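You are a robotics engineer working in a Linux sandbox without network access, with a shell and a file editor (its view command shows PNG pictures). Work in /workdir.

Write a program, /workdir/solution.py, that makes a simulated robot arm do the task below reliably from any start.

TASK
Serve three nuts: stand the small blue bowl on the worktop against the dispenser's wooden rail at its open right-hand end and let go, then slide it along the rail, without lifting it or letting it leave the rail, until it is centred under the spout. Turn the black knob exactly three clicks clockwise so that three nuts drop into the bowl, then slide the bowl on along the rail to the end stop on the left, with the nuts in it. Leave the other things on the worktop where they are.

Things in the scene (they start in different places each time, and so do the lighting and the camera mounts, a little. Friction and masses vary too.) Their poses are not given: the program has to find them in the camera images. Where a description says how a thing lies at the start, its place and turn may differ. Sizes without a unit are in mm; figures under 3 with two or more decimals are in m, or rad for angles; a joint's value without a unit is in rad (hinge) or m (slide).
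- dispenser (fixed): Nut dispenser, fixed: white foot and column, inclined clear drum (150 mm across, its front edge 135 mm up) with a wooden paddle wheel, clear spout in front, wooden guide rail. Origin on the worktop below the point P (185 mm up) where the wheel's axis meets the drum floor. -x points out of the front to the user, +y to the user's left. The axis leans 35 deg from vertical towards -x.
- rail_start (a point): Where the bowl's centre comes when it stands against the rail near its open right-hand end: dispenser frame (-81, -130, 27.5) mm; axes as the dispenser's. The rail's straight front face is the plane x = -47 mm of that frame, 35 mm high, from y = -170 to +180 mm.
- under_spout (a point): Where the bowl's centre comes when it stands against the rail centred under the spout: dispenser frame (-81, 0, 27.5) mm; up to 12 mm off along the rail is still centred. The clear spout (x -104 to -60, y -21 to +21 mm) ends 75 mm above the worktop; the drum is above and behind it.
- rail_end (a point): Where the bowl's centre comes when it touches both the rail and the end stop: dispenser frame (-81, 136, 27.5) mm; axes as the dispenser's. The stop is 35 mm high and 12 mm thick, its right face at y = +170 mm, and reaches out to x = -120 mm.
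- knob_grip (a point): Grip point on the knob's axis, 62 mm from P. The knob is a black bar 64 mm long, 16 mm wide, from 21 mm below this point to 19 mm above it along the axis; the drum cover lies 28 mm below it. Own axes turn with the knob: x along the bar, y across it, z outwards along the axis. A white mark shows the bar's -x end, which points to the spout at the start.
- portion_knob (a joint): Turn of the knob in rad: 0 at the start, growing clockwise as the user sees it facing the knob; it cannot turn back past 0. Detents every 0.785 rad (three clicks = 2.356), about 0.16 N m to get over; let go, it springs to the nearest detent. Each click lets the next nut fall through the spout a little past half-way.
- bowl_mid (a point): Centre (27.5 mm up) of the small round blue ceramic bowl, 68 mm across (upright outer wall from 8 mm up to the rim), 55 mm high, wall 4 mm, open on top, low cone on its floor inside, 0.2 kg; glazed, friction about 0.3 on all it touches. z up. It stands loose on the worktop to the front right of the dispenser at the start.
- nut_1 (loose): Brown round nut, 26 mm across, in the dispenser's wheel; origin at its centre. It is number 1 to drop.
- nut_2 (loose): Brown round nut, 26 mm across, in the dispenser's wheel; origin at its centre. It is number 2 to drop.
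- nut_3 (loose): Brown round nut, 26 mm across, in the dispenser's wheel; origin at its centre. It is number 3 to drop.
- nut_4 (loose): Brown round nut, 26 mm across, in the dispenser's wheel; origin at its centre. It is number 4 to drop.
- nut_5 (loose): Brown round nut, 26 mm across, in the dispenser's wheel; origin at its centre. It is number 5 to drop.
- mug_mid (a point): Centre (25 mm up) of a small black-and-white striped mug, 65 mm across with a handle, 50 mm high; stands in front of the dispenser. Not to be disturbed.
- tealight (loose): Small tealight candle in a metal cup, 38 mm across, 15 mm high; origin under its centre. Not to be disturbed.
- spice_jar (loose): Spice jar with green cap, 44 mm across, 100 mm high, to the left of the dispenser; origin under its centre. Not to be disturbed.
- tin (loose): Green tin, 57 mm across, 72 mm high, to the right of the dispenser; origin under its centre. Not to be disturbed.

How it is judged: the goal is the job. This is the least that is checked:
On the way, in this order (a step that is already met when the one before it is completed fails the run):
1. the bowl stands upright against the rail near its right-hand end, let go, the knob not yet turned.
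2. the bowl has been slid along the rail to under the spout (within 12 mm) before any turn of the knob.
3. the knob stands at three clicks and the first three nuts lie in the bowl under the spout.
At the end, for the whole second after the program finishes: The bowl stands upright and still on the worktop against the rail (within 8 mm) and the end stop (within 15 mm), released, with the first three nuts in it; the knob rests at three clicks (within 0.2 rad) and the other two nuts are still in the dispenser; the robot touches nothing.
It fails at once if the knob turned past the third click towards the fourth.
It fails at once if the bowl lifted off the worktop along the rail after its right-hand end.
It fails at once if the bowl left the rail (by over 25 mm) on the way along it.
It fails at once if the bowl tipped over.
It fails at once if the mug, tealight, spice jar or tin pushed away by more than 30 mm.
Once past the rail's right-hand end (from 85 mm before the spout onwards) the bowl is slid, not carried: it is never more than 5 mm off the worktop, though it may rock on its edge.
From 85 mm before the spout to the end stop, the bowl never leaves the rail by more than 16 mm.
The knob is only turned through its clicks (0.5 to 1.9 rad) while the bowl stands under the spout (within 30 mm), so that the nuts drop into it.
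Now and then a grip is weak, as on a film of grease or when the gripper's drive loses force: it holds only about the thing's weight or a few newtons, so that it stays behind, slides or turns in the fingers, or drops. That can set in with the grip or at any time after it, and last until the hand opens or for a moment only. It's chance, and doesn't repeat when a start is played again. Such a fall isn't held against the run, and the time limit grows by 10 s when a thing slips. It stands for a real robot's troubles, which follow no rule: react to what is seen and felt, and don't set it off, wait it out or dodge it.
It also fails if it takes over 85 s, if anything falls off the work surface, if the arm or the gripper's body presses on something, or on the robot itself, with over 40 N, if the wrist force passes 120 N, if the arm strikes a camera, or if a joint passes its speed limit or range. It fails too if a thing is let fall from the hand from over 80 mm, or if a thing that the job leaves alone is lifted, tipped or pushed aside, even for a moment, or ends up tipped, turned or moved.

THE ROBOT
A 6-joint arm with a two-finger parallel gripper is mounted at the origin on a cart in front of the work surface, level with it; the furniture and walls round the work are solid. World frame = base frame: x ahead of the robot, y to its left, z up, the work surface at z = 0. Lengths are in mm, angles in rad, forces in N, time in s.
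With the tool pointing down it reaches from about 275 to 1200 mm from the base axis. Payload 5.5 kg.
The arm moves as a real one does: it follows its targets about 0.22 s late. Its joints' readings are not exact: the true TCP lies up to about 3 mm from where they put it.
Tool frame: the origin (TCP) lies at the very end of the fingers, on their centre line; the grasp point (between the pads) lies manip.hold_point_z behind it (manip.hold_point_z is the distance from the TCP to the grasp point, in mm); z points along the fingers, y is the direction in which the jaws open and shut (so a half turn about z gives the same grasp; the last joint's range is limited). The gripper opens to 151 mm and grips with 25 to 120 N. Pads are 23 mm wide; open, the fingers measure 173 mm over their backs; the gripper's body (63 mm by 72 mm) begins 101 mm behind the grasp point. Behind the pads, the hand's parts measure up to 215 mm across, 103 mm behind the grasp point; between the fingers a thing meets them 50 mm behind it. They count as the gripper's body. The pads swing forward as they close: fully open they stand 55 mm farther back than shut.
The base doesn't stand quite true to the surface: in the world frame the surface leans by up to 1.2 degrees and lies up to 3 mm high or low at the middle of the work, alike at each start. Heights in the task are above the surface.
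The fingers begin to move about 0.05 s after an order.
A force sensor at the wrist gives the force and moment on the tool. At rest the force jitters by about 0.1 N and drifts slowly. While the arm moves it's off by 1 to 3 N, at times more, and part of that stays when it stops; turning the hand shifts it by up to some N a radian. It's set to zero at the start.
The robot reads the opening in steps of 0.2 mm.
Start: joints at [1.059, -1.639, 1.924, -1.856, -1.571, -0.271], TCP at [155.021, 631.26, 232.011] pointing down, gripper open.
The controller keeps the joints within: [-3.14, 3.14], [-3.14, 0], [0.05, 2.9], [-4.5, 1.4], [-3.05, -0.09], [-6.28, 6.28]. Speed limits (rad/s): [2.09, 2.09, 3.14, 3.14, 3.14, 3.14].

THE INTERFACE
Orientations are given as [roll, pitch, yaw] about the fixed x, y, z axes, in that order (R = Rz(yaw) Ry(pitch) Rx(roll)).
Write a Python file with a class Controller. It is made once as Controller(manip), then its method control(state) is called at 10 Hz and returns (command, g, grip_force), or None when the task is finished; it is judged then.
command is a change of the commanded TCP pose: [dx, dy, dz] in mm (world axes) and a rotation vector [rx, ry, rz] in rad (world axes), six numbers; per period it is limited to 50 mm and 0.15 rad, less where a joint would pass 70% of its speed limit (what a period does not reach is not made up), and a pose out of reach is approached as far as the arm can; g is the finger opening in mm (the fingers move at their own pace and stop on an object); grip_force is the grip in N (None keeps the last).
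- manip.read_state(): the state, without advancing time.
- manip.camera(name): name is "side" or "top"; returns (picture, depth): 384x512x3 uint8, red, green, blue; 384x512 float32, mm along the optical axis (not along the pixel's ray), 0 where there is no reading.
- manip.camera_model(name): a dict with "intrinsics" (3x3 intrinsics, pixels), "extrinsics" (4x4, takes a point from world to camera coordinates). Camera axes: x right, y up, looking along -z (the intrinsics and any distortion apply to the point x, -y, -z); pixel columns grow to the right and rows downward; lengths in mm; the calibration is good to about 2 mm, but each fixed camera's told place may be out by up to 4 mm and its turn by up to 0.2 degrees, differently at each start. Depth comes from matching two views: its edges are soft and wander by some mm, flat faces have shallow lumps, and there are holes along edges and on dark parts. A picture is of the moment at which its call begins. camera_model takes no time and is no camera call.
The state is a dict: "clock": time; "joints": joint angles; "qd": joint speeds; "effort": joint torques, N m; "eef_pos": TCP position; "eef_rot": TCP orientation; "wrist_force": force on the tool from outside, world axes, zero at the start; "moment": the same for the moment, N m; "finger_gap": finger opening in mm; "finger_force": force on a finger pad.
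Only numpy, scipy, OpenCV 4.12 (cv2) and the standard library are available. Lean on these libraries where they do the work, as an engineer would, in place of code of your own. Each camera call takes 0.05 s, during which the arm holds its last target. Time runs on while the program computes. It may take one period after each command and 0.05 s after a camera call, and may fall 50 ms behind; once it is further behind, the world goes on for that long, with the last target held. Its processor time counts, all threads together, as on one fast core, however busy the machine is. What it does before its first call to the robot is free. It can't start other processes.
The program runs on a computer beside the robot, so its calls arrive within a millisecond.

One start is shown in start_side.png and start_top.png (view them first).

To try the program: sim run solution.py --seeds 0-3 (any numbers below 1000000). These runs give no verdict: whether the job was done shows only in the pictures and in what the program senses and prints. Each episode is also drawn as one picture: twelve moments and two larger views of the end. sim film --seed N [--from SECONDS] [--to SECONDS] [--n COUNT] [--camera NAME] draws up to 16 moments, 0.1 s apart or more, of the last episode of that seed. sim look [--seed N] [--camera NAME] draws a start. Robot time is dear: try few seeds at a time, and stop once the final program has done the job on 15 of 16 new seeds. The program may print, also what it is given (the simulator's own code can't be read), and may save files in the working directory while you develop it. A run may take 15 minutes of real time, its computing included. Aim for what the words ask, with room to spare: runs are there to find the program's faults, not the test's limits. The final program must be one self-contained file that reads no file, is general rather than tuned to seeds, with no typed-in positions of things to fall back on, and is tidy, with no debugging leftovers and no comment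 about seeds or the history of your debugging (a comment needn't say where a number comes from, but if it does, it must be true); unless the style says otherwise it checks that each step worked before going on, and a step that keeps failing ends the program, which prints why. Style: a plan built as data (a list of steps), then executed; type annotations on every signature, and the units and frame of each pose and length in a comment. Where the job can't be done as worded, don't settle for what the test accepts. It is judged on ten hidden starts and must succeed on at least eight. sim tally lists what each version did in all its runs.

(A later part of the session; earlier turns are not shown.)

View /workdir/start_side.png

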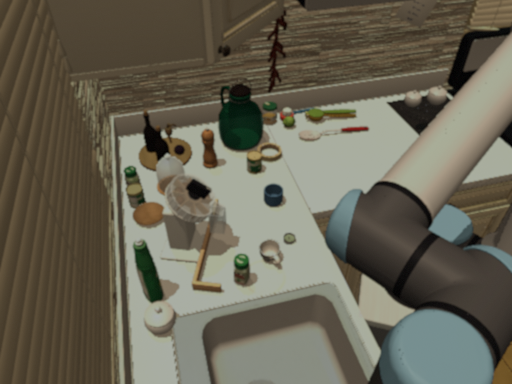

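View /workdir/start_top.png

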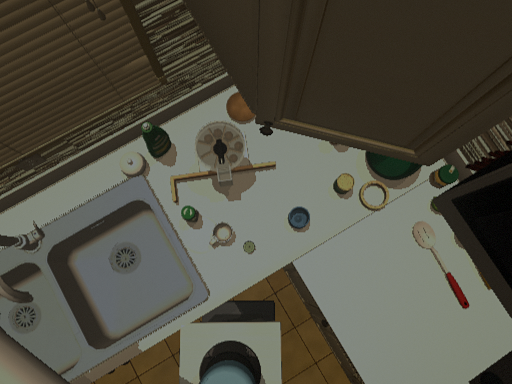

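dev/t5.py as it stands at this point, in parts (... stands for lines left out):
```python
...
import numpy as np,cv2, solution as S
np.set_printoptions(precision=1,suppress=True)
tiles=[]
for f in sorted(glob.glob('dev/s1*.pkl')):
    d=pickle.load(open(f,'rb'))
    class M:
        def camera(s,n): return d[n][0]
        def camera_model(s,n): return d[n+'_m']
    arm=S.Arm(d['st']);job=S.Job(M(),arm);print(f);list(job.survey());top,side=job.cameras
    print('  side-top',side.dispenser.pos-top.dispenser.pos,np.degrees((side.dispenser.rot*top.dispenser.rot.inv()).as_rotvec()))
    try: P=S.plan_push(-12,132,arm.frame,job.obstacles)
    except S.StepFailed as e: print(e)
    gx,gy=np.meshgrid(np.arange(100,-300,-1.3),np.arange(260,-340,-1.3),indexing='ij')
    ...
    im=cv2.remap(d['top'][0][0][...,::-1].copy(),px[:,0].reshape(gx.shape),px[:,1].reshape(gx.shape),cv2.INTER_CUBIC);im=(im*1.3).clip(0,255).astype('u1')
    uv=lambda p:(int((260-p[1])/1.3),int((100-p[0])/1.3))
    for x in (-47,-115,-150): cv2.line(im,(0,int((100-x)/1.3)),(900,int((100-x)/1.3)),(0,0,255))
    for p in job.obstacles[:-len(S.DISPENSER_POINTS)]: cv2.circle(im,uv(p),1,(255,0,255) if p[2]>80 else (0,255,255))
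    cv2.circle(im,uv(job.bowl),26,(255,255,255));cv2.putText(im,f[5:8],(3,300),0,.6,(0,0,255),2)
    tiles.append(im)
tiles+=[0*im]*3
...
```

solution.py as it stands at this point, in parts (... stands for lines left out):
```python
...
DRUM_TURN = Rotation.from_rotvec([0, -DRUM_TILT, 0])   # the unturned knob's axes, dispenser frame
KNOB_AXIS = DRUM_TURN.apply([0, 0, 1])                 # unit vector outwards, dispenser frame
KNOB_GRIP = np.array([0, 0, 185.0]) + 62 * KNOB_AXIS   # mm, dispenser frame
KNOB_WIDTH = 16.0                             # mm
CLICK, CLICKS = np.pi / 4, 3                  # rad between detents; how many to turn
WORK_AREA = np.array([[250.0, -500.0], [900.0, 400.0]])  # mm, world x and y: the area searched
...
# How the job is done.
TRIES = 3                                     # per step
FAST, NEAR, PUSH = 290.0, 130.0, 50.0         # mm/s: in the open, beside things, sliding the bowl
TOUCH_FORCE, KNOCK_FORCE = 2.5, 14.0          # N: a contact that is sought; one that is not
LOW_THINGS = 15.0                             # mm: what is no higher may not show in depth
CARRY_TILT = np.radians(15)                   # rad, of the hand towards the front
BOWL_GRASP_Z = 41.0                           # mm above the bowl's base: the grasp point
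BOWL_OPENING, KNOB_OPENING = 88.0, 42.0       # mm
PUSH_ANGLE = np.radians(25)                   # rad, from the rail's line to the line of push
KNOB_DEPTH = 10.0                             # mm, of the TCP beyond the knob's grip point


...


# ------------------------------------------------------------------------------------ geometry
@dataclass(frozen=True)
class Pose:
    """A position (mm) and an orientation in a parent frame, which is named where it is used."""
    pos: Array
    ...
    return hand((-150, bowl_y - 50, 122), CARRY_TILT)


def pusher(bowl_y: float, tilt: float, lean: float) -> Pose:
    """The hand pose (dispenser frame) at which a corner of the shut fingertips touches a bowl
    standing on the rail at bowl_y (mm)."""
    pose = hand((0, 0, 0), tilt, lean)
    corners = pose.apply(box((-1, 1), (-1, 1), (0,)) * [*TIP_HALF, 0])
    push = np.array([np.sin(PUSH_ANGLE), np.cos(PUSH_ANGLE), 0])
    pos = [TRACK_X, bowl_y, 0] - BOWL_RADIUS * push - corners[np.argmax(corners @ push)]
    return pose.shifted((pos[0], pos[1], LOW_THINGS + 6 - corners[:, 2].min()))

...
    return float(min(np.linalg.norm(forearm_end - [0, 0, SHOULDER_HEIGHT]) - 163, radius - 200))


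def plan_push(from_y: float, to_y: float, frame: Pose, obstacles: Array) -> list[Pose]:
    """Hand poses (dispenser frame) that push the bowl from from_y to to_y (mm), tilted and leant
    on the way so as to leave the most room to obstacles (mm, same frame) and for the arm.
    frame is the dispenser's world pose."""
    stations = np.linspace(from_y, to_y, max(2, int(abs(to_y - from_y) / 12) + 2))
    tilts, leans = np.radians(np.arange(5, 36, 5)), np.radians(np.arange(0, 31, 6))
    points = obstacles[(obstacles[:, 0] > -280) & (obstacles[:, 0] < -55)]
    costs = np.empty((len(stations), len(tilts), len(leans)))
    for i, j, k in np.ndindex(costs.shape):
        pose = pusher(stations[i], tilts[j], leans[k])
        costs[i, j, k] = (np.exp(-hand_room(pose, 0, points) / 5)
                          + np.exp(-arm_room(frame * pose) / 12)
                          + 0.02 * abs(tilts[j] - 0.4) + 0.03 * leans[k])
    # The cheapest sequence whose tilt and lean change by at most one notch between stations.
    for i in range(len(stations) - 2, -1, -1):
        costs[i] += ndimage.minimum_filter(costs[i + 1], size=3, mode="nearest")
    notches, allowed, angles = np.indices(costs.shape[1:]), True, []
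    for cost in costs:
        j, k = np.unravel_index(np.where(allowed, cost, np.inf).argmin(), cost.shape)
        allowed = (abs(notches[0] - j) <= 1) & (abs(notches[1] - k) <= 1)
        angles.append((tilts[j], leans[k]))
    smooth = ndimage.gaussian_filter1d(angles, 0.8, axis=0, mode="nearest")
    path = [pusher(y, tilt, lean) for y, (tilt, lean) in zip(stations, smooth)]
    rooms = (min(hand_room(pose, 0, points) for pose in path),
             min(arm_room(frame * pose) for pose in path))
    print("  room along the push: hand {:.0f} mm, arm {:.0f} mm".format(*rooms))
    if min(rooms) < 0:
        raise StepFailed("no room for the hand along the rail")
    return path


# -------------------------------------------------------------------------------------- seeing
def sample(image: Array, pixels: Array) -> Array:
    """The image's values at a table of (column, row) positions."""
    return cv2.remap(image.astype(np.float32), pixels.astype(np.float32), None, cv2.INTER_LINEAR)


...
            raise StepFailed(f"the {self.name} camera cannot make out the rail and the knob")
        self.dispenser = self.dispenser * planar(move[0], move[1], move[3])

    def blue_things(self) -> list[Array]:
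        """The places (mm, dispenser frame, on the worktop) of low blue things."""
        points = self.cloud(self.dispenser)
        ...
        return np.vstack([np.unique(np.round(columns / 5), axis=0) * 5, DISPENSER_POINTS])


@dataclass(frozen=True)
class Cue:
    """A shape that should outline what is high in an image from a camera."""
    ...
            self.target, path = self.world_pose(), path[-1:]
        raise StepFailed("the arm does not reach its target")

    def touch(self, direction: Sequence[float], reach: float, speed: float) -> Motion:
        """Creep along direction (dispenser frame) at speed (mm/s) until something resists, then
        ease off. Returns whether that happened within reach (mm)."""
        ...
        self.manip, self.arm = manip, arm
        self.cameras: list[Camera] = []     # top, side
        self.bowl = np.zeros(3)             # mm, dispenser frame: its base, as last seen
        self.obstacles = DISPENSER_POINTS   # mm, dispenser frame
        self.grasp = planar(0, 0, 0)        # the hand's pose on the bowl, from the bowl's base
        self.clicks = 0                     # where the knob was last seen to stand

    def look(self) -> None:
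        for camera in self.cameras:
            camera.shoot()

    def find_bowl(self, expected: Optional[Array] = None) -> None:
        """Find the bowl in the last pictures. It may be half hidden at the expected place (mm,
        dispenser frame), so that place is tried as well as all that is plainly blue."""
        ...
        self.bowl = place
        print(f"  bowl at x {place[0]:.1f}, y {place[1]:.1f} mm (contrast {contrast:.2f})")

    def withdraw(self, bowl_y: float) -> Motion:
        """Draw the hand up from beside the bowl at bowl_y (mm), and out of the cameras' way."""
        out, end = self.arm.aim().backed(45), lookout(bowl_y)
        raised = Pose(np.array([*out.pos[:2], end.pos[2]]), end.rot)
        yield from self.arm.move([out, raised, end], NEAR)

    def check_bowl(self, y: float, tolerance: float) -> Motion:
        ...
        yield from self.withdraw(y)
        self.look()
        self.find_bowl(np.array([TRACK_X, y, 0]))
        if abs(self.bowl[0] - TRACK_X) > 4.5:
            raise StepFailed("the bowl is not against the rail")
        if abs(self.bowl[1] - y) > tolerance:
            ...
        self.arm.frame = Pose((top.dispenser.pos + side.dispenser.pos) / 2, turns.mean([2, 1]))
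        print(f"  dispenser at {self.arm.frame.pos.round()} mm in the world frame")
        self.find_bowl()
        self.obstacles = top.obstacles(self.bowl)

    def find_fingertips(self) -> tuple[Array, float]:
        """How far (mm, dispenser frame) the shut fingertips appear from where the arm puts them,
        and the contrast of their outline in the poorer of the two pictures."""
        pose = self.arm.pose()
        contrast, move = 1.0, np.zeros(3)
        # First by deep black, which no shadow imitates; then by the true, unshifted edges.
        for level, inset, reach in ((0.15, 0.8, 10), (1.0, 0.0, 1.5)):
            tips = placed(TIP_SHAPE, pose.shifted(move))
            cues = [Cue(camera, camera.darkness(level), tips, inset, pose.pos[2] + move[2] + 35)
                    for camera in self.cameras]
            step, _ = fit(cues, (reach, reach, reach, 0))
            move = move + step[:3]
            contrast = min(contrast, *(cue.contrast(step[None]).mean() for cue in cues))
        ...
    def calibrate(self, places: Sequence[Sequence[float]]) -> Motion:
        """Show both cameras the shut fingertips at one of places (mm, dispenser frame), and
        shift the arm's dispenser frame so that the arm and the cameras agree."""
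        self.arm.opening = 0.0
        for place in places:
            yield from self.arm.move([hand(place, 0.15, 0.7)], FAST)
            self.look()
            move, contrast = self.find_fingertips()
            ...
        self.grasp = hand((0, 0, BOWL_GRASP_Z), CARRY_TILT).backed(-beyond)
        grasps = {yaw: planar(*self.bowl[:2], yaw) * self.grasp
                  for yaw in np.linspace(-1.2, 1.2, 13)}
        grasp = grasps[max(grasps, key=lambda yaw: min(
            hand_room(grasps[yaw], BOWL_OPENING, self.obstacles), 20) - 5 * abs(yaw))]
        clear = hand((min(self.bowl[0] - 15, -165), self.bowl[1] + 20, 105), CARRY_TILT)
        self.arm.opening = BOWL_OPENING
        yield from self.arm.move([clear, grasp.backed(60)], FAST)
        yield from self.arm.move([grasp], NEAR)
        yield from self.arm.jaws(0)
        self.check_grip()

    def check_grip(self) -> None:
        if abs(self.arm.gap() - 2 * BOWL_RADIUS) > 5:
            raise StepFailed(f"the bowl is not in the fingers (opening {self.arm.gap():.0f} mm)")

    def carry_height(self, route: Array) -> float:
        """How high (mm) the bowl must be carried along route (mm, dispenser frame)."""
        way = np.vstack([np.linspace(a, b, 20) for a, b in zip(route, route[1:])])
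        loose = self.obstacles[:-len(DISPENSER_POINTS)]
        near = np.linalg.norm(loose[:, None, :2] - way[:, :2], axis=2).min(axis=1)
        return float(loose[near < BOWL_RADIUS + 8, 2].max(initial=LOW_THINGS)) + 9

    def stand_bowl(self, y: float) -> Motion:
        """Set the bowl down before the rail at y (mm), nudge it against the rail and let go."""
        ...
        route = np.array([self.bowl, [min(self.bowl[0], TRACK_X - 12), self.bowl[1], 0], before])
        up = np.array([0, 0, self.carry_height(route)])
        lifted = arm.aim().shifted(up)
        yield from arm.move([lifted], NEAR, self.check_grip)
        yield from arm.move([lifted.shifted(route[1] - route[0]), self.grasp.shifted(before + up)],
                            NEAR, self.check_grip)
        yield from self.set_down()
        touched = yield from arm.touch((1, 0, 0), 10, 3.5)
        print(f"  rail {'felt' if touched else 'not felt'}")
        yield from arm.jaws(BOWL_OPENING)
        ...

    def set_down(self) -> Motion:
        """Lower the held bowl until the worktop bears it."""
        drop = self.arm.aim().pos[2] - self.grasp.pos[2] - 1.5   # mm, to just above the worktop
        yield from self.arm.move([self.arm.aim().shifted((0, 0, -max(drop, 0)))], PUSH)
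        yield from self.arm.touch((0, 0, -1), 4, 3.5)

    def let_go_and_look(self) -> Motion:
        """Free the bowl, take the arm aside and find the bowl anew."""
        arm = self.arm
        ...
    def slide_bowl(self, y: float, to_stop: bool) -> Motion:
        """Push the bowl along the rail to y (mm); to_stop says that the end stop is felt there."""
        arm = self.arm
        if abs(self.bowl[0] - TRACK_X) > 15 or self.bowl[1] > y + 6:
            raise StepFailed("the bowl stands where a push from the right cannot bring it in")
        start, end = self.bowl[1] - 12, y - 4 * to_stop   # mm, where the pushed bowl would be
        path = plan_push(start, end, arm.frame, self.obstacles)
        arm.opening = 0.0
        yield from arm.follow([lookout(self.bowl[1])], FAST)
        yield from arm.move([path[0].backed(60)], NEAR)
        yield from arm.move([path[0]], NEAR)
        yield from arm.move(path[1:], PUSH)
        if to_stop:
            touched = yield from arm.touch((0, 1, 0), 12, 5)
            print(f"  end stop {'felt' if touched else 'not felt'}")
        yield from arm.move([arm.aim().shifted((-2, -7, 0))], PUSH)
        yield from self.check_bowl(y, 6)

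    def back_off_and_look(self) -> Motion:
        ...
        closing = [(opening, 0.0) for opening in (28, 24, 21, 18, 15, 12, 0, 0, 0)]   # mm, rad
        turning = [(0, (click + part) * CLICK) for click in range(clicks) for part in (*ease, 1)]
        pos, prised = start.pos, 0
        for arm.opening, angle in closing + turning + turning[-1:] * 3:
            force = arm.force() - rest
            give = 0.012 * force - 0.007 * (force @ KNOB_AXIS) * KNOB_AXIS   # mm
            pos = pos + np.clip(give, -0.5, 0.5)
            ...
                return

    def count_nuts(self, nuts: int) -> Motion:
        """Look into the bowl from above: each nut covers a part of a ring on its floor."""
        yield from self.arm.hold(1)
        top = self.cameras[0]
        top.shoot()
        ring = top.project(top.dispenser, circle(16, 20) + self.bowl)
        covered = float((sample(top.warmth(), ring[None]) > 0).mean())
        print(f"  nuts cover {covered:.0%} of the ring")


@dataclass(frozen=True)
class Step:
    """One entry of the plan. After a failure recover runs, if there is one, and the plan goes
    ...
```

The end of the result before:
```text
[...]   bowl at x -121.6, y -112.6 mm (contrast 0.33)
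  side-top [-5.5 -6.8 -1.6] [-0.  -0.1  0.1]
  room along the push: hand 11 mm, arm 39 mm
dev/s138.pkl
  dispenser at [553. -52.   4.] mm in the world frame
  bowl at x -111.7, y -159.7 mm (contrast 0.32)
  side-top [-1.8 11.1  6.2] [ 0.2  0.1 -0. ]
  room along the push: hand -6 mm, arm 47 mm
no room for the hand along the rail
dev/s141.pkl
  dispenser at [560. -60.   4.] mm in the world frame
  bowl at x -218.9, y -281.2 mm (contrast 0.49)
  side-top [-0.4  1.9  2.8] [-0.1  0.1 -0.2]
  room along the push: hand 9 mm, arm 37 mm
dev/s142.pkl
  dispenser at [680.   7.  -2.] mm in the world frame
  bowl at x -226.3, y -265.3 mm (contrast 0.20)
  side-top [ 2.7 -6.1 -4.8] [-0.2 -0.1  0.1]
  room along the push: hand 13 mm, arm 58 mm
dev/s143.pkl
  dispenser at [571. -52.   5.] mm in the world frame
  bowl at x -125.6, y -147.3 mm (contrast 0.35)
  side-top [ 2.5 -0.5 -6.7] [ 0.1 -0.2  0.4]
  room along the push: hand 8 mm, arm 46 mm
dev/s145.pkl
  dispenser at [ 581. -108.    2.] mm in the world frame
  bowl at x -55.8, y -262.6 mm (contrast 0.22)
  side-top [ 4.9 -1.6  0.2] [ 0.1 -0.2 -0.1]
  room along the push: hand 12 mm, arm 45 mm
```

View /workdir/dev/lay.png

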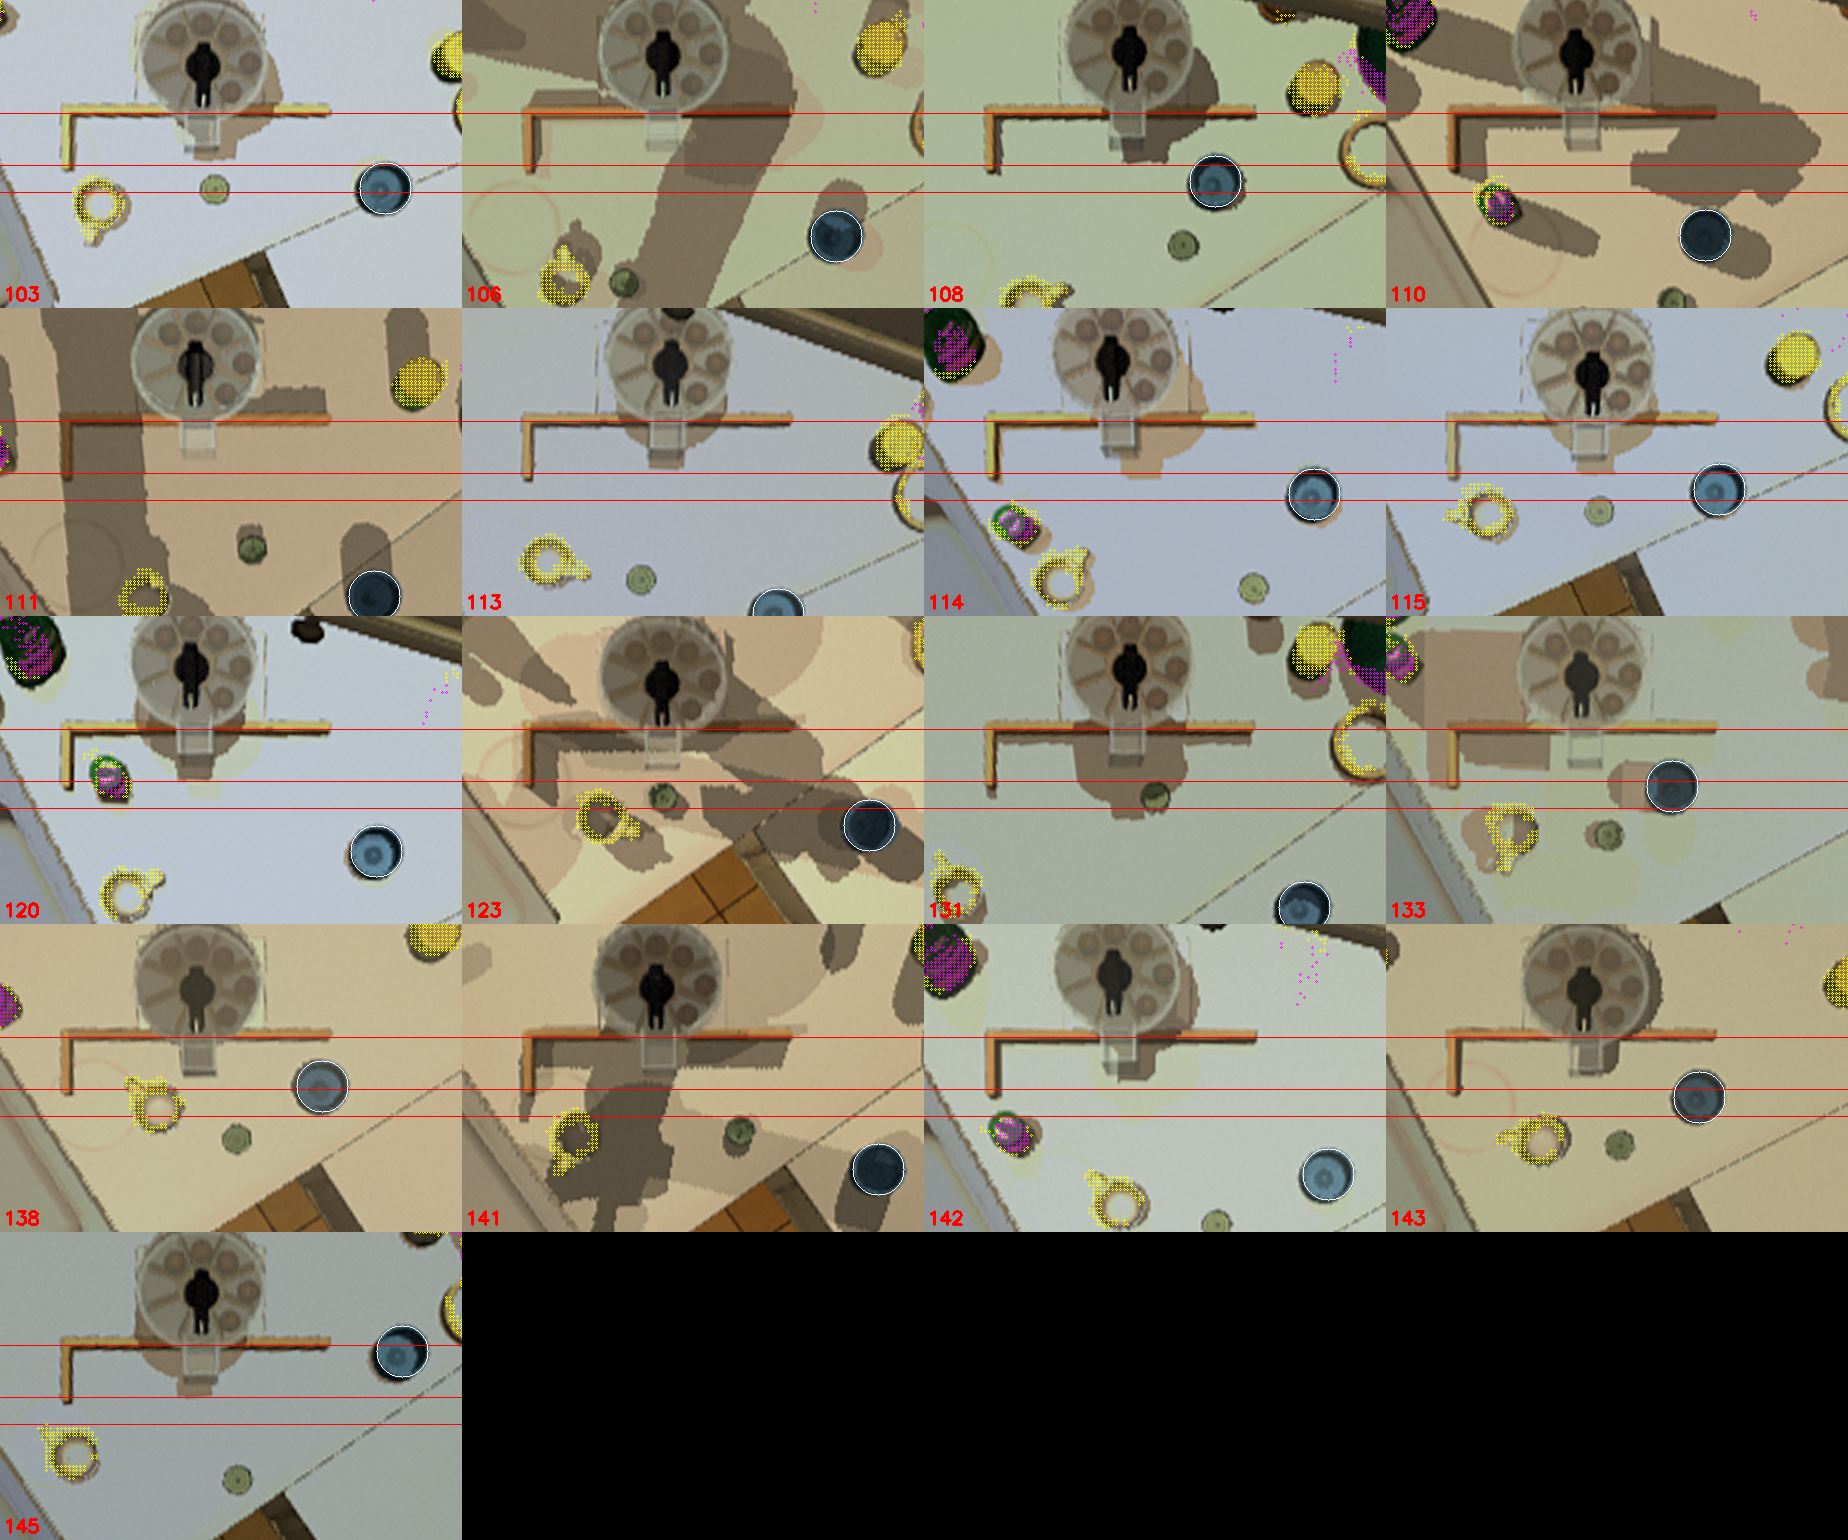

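```bash
cd /workdir; python3 - <<'E'
s=open('solution.py').read()
def rep(a,b):
    global s
    assert s.count(a)==1,(s.count(a),a)
    s=s.replace(a,b)
def between(a,b,new):
    global s
    i=s.index(a);j=s.index(b,i);s=s[:i]+new+s[j:]
rep('''PUSH_ANGLE = np.radians(25)                   # rad, from the rail's line to the line of push
''','''PUSH_TILTS = np.radians(np.arange(5, 36, 5))  # rad: the choices of the pushing hand's tilt,
PUSH_LEANS = np.radians(np.arange(0, 31, 6))  # of its lean, and of the angle between the push
PUSH_ANGLES = np.radians([13, 19, 25])        # and the rail (a much steeper one wedges the bowl)
''')
rep('''LOW_THINGS = 15.0                             # mm: what is no higher may not show in depth
''','')
rep('''KNOB_WIDTH = 16.0 ''','''TEALIGHT_RADIUS, TEALIGHT_HEIGHT = 19.0, 15.0   # mm; too low to show in depth
MUG_HEIGHT = 50.0                             # mm
KNOB_WIDTH = 16.0 ''')
s=s.replace('LOW_THINGS','TEALIGHT_HEIGHT')
rep("def pusher(bowl_y: float, tilt: float, lean: float)","def pusher(bowl_y: float, tilt: float, lean: float, angle: float)")
rep('''standing on the rail at bowl_y (mm)."""''','''standing on the rail at bowl_y (mm), pushing at angle to the rail and above a tealight."""''')
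rep("np.sin(PUSH_ANGLE), np.cos(PUSH_ANGLE)","np.sin(angle), np.cos(angle)")
between("def plan_push","# -------------------------------------------------------------------------------------- seeing",'''def plan_push(from_y: float, to_y: float, frame: Pose, obstacles: Array) -> list[Pose]:
    """Hand poses (dispenser frame) that push the bowl from from_y to to_y (mm), turned on the
    way so as to leave room to the obstacles (mm, same frame), the dispenser and the arm's base.
    frame is the dispenser's world pose."""
    stations = np.linspace(from_y, to_y, int(abs(to_y - from_y) / 12) + 2)
    choices = np.stack(np.meshgrid(PUSH_TILTS, PUSH_LEANS, PUSH_ANGLES, indexing="ij"), axis=-1)
    points = np.vstack([obstacles, DISPENSER_POINTS])
    points = points[(points[:, 0] > -260) & (points[:, 0] < -55)]
    costs = np.empty((len(stations), *choices.shape[:-1]))
    for notch in np.ndindex(choices.shape[:-1]):
        tilt, lean, angle = choices[notch]
        at_spout = pusher(0, tilt, lean, angle)
        poses = [at_spout.shifted((0, y, 0)) for y in stations]
        costs[:, *notch] = [np.exp(-hand_room(pose, 0, points) / 5)
                            + np.exp(-arm_room(frame * pose) / 12)
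                            + 0.02 * abs(tilt - 0.4) + 0.03 * lean - 0.2 * angle for pose in poses]
    # The cheapest sequence in which no angle changes by more than a notch between stations.
    for i in range(len(stations) - 2, -1, -1):
        costs[i] += ndimage.minimum_filter(costs[i + 1], size=3, mode="nearest")
    notches, allowed, chosen = np.moveaxis(np.indices(costs.shape[1:]), 0, -1), True, []
    for cost in costs:
        notch = np.unravel_index(np.where(allowed, cost, np.inf).argmin(), cost.shape)
        allowed = (np.abs(notches - notch) <= 1).all(axis=-1)
        chosen.append(choices[notch])
    smooth = ndimage.gaussian_filter1d(chosen, 0.8, axis=0, mode="nearest")
    path = [pusher(y, *choice) for y, choice in zip(stations, smooth)]
    rooms = (min(hand_room(pose, 0, points) for pose in path),
             min(arm_room(frame * pose) for pose in path))
    print("  room along the push: hand {:.0f} mm, arm {:.0f} mm".format(*rooms))
    if min(rooms) < 0:
        raise StepFailed("there is no room for the hand along the rail")
    return path


''')
between("    def blue_things","@dataclass(frozen=True)\nclass Cue",'''    def low_things(self, coloured: Array, height: float) -> list[Array]:
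        """The places (mm, dispenser frame, on the worktop) of the patches of coloured pixels
        that are in the work area and no higher than about height (mm)."""
        points = self.cloud(self.dispenser)
        low = (points[..., 2] > -20) & (points[..., 2] < height + 20)
        mask = ndimage.binary_closing(coloured & low & in_work_area(self.cloud(self.worktop)))
        labels, count = ndimage.label(ndimage.binary_opening(mask, iterations=3))
        return [np.nanmedian(points[labels == label], axis=0) * [1, 1, 0]
                for label in range(1, count + 1)]

    def blue_things(self) -> list[Array]:
        """Places (mm, dispenser frame) at which the bowl may stand."""
        return self.low_things((self.warmth() < -0.15) & (self.tint(2, 1) > 0), BOWL_HEIGHT)

    def tealights(self) -> list[Array]:
        """Places (mm, dispenser frame) of low, greenish things of the tealight's outline."""
        green = np.minimum(self.tint(1, 0), self.tint(1, 2))
        disc = [np.vstack([circle(TEALIGHT_RADIUS, z) for z in (0, TEALIGHT_HEIGHT)])]
        places = []
        for place in self.low_things(cv2.blur(green, (3, 3)) > 0.03, TEALIGHT_HEIGHT):
            shape = placed(disc, planar(place[0], place[1], 0))
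            move, contrast = fit([Cue(self, green, shape, 0.8)], (8, 8, 0, 0))
            if contrast > 0.03:
                places.append(place + move[:3])
        return places

    def obstacles(self, bowl: Array) -> Array:
        """Points (mm, dispenser frame) on what stands round the dispenser, but for the bowl (mm,
        same frame). Depth blurs things wider and makes thin walls too low, so each is trimmed
        by a pixel and counts as at least mug-high."""
        points = self.cloud(self.dispenser)
        x, y, z = np.moveaxis(points, -1, 0)
        keep = (z > TEALIGHT_HEIGHT) & (z < 300) & (np.abs(y + 100) < 400) & (np.abs(x + 150) < 300)
        keep &= np.hypot(x - bowl[0], y - bowl[1]) > BOWL_RADIUS + 14
        keep &= ~((x > -122) & (np.abs(y) < 42) | (x > -95) & (np.abs(y) < 110))   # spout, drum
        keep &= ~((x > -62) & (np.abs(y) < 195) | (x > -135) & (np.abs(y - 176) < 20))   # rail
        solid = ndimage.binary_fill_holes(ndimage.binary_closing(keep, np.ones((3, 3))))
        tops = points[keep & ndimage.binary_erosion(solid)]
        tops[:, 2] = np.maximum(tops[:, 2], MUG_HEIGHT)
        return np.unique(np.round(np.vstack([tops, tops * [1, 1, 0.6]]) / 3), axis=0) * 3


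''')
rep("        self.obstacles = DISPENSER_POINTS   # mm, dispenser frame","        self.obstacles = np.empty((0, 3))   # mm, dispenser frame: points on other things")
rep('''        loose = self.obstacles[:-len(DISPENSER_POINTS)]
        near = np.linalg.norm(loose[:, None, :2] - way[:, :2], axis=2).min(axis=1)
        return float(loose[near < BOWL_RADIUS + 8, 2].max(initial=TEALIGHT_HEIGHT)) + 9
''','''        gaps = np.linalg.norm(self.obstacles[:, None, :2] - way[:, :2], axis=2).min(axis=1)
        return float(self.obstacles[gaps < BOWL_RADIUS + 8, 2].max(initial=TEALIGHT_HEIGHT)) + 9
''')
rep('''        grasp = grasps[max(grasps, key=lambda yaw: min(
            hand_room(grasps[yaw], BOWL_OPENING, self.obstacles), 20) - 5 * abs(yaw))]
''','''        points = np.vstack([self.obstacles, DISPENSER_POINTS])
        grasp = grasps[max(grasps, key=lambda yaw: min(
            hand_room(grasps[yaw], BOWL_OPENING, points), 20) - 5 * abs(yaw))]
''')
rep('''        self.obstacles = top.obstacles(self.bowl)
''','''        self.obstacles = top.obstacles(self.bowl)
        self.check_track([circle(TEALIGHT_RADIUS, 0) + place for place in top.tealights()])

    def check_track(self, low_things: list[Array]) -> None:
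        """Refuse the job if the bowl cannot be slid without shoving something aside.
        low_things are outlines (mm, dispenser frame) of what the obstacles leave out."""
        points = np.vstack([self.obstacles, *low_things])
        along = np.clip(points[:, 1], START_Y, END_Y)
        overlaps = BOWL_RADIUS - np.hypot(points[:, 0] - TRACK_X, points[:, 1] - along)
        if overlaps.max(initial=0) > 4:   # mm, more than the cameras' error
            raise StepFailed(f"something stands {overlaps.max():.0f} mm into the bowl's way, "
                             f"{along[overlaps.argmax()]:+.0f} mm along the rail from the spout")
''')
rep('''        raised = Pose(np.array([*out.pos[:2], end.pos[2]]), end.rot)
''','''        raised = Pose(np.array([min(out.pos[0], -125), out.pos[1], end.pos[2]]), end.rot)
''')
rep("TRACK_X) > 4.5","TRACK_X) > 5.5")
rep("[hand(place, 0.15, 0.7)], FAST)","[hand(place, 0.15, 0.7)], 0.7 * FAST)")
between("    def touch(","    def jaws(",'''    def touch(self, direction: Sequence[float], free: float, reach: float, speed: float) -> Motion:
        """Go along direction (dispenser frame) until something resists, then ease off: briskly
        for the distance free (mm), then creeping at speed (mm/s) up to reach (mm).
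        Returns whether anything resisted."""
        along, rest, gone = np.array(direction, float), self.force(), 0.0
        while (rest - self.force()) @ along < TOUCH_FORCE:
            if gone > reach:
                return False
            step = float(np.clip(0.3 * (free - gone), speed * PERIOD, 3.5))   # mm
            gone += step
            yield self.send(self.aim().shifted(along * step))
        yield self.send(self.aim().shifted(along * ((self.pose().pos - self.aim().pos) @ along)))
        for _ in range(6):
            pressure = (rest - self.force()) @ along
            if pressure < 1.5 * TOUCH_FORCE:
                break
            yield self.send(self.aim().shifted(-along * 0.005 * pressure))
        return True

''')
rep("= 2.5, 14.0 ","= 3.5, 14.0 ")
rep("(1, 0, 0), 10, 3.5)","(1, 0, 0), 0, 10, 3.5)");rep("(0, 1, 0), 12, 5)","(0, 1, 0), 0, 13, 5)")
between("        drop = self.arm.aim().pos[2]","    def let_go_and_look",'''        drop = self.arm.aim().pos[2] - self.grasp.pos[2]   # mm, unless the bowl has slipped
        yield from self.arm.touch((0, 0, -1), drop - 2, drop + 3, 3.5)

''')
# lifting is its own step, checked by weight and by sight
rep('''        yield from arm.move([lifted], NEAR, self.check_grip)
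''','''        yield from arm.move([lifted], NEAR, self.check_grip)
        self.check_lifted(up[2])
''')
rep('''        yield from self.arm.jaws(0)
''','''        self.empty_force = self.arm.force()
        yield from self.arm.jaws(0)
''')
rep('''        self.clicks = 0  ''','''        self.empty_force = np.zeros(3)      # N, dispenser frame: read just before gripping
        self.clicks = 0  ''')
rep('''    def carry_height(''','''    def check_lifted(self, height: float) -> None:
        """The bowl has come up by height (mm) if its weight is felt, or else if it is seen to."""
        if self.empty_force[2] - self.arm.force()[2] > 1.2:   # N, of about 2
            return
        self.look()
        standing, lifted = (self.fit_bowl(self.bowl + [0, 0, z], 4)[0] for z in (0, height))
        if standing > lifted:
            raise StepFailed("the bowl stayed behind")

    def carry_height(''')
between("    def find_bowl","    def withdraw",'''    def fit_bowl(self, place: Array, reach: float) -> tuple[float, Array]:
        """The contrast and the place of the bowl's best fit to the last pictures, within reach
        (mm) of place (mm, dispenser frame)."""
        shape = placed(BOWL_SHAPE, Pose(place, Rotation.identity()))
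        move, contrast = fit([Cue(camera, np.maximum(-camera.warmth(), 0), shape, 0.8)
                              for camera in self.cameras], (reach, reach, 0, 0))
        return contrast, place + move[:3]

    def find_bowl(self, expected: Optional[Array] = None) -> None:
        """Find the bowl in the last pictures. It may be half hidden at the expected place (mm,
        dispenser frame), so that place is tried as well as all that is plainly blue."""
        places = self.cameras[0].blue_things() + ([] if expected is None else [expected])
        contrast, place = max((self.fit_bowl(place, 16) for place in places),
                              key=lambda found: found[0], default=(0.0, self.bowl))
        if contrast < 0.05:
            raise StepFailed("no bowl in sight")
        self.bowl = place
        print(f"  bowl at x {place[0]:.1f}, y {place[1]:.1f} mm in the dispenser frame")

''')
between("        start, end = self.bowl[1] - 12","        arm.opening = 0.0\n        yield from arm.follow([lookout",'''        path = plan_push(self.bowl[1] - 12, y, arm.frame, self.obstacles)
        if to_stop:
            path[-1] = path[-1].shifted((0, -4, 0))   # the last millimetres go by touch
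''')
rep("yield from self.check_bowl(y, 6)","yield from self.check_bowl(y, 5 if to_stop else 9)")
rep("self.bowl[1] > y + 6","self.bowl[1] > y + 9")
rep("        for arm.opening, angle in closing + turning + turning[-1:] * 3:\n","        for opening, angle in closing + turning + turning[-1:] * 3:\n            arm.opening = opening\n")
rep('''        print(f"  nuts cover {covered:.0%} of the ring")
''','''        print(f"  nuts cover {covered:.0%} of the ring")
        if round(covered / 0.26) != nuts:
            raise StepFailed(f"the bowl seems to hold {round(covered / 0.26)} nuts")
''')
rep("each nut covers a part of a ring","each nut covers about 26 % of a ring")
open('solution.py','w').write(s)
s=open('dev/t5.py').read()
s=s.replace("list(job.survey());top","\n    try: list(job.survey())\n    except S.StepFailed as e: print('  BLOCKED',e)\n    top").replace("job.obstacles[:-len(S.DISPENSER_POINTS)]","job.obstacles").replace("glob.glob('dev/s1*.pkl')","glob.glob('dev/s1*.pkl')+glob.glob('dev/cap*pkl'))[::-1]#")
s=s.replace("    print('  side-top'","    TL=top.tealights();print('  tea',TL)\n    #").replace("    cv2.circle(im,uv(job.bowl)","    for p in TL: cv2.circle(im,uv(p),15,(255,0,0))\n    cv2.circle(im,uv(job.bowl)").replace("[::-1]#):","[::-1]:")
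s=s.replace("    try: P=","    import time;t0=time.time()\n    try: P=").replace("    gx,gy=","    print('  t %.2f'%(time.time()-t0))\n    gx,gy=")
open('dev/t5.py','w').write(s)
E
python3 dev/t5.py | grep -v 'dispenser' | tr '\n' ' ' | sed 's/dev\//\n/g'
```

View /workdir/dev/lay.png

```text

s145.pkl   tea []   room along the push: hand 12 mm, arm 45 mm   t 0.22 
s143.pkl   tea [array([-186.2,  -43.3,    0. ])]   room along the push: hand 8 mm, arm 46 mm   t 0.24 
s142.pkl   tea []   room along the push: hand 13 mm, arm 58 mm   t 0.29 
s141.pkl   tea [array([-166.9, -102.4,    0. ])]   room along the push: hand 9 mm, arm 37 mm   t 0.23 
s138.pkl   BLOCKED something stands 10 mm into the bowl's way, +45 mm along the rail from the spout   tea [array([-178.8,  -48.5,    0. ])]   room along the push: hand -7 mm, arm 26 mm there is no room for the hand along the rail   t 0.22 
s133.pkl   tea []   room along the push: hand 11 mm, arm 39 mm   t 0.23 
s131.pkl   tea []   room along the push: hand 12 mm, arm 61 mm   t 0.22 
s123.pkl   tea [array([-133.8,   -0.8,    0. ])]   room along the push: hand 4 mm, arm 35 mm   t 0.23 
s120.pkl   BLOCKED something stands 34 mm into the bowl's way, +117 mm along the rail from the spout   tea []   room along the push: hand -2 mm, arm 64 mm there is no room for the hand along the rail   t 0.31 
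s115.pkl   tea []   room along the push: hand 13 mm, arm 63 mm   t 0.22 
s114.pkl   tea []   room along the push: hand 13 mm, arm 48 mm   t 0.27 
s113.pkl   tea [array([-251.9,   26.8,    0. ])]   room along the push: hand 13 mm, arm 58 mm   t 0.36 
s111.pkl   tea [array([ 28.5, 310.3,   0. ]), array([-212.8,  -68.4,    0. ])]   room along the push: hand 12 mm, arm 32 mm   t 0.24 
s110.pkl   tea [array([-290.6, -112.1,    0. ])]   room along the push: hand 6 mm, arm 45 mm   t 0.23 
s108.pkl   tea []   room along the push: hand 13 mm, arm 57 mm   t 0.20 
s106.pkl   tea [array([-266.6,   50.1,    0. ])]   room along the push: hand 12 mm, arm 60 mm   t 0.22 
s103.pkl   tea [array([-144.9,  -19.6,    0. ])]   room along the push: hand 12 mm, arm 62 mm   t 0.23 
cap9_9826.pkl   tea []   room along the push: hand 10 mm, arm 33 mm   t 0.22 
cap8_3469.pkl   tea []   room along the push: hand 12 mm, arm 58 mm   t 0.25 
cap7_11001.pkl   tea []   room along the push: hand 12 mm, arm 49 mm   t 0.34 
cap6_10177.pkl   tea []   room along the push: hand 12 mm, arm 43 mm   t 0.23 
cap5_7452.pkl   tea []   room along the push: hand 12 mm, arm 46 mm   t 0.22 
cap4_6377.pkl   tea []   room along the push: hand 12 mm, arm 64 mm   t 0.24 
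cap3_6481.pkl   tea []   room along the push: hand 13 mm, arm 51 mm   t 0.25 
cap2_7111.pkl   tea [array([-138.9,  -30.6,    0. ])]   room along the push: hand 11 mm, arm 36 mm   t 0.23 
cap1_7893.pkl   tea [array([-156.7,   11.4,    0. ])]   room along the push: hand 12 mm, arm 66 mm   t 0.25 
cap19_7153.pkl   tea []   room along the push: hand 13 mm, arm 57 mm   t 0.24 
cap18_10048.pkl   tea [array([-174.8,  -77.6,    0. ])]   room along the push: hand 9 mm, arm 34 mm   t 0.24 
cap17_6807.pkl   tea []   room along the push: hand 12 mm, arm 51 mm   t 0.23 
cap16_7701.pkl   tea []   room along the push: hand 9 mm, arm 42 mm   t 0.20 
cap15_10573.pkl   tea []   room along the push: hand 9 mm, arm 47 mm   t 0.24 
cap14_7837.pkl   tea [array([-151.8,  -27.2,    0. ])]   room along the push: hand 12 mm, arm 51 mm   t 0.24 
cap13_6320.pkl   tea [array([-171.1,  -96.1,    0. ])]   room along the push: hand 8 mm, arm 27 mm   t 0.23 
cap12_8798.pkl   tea [array([-255. ,  -52.9,    0. ])]   room along the push: hand 13 mm, arm 46 mm   t 0.23 
cap11_10273.pkl   tea []   room along the push: hand 9 mm, arm 39 mm   t 0.23 
cap10_8836.pkl   tea [array([-228.9,  -59.5,    0. ])]   room along the push: hand 8 mm, arm 39 mm   t 0.22 
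cap0_7221.pkl   tea [array([-233.8, -118.6,    0. ])]   room along the push: hand 8 mm, arm 48 mm   t 0.23
```

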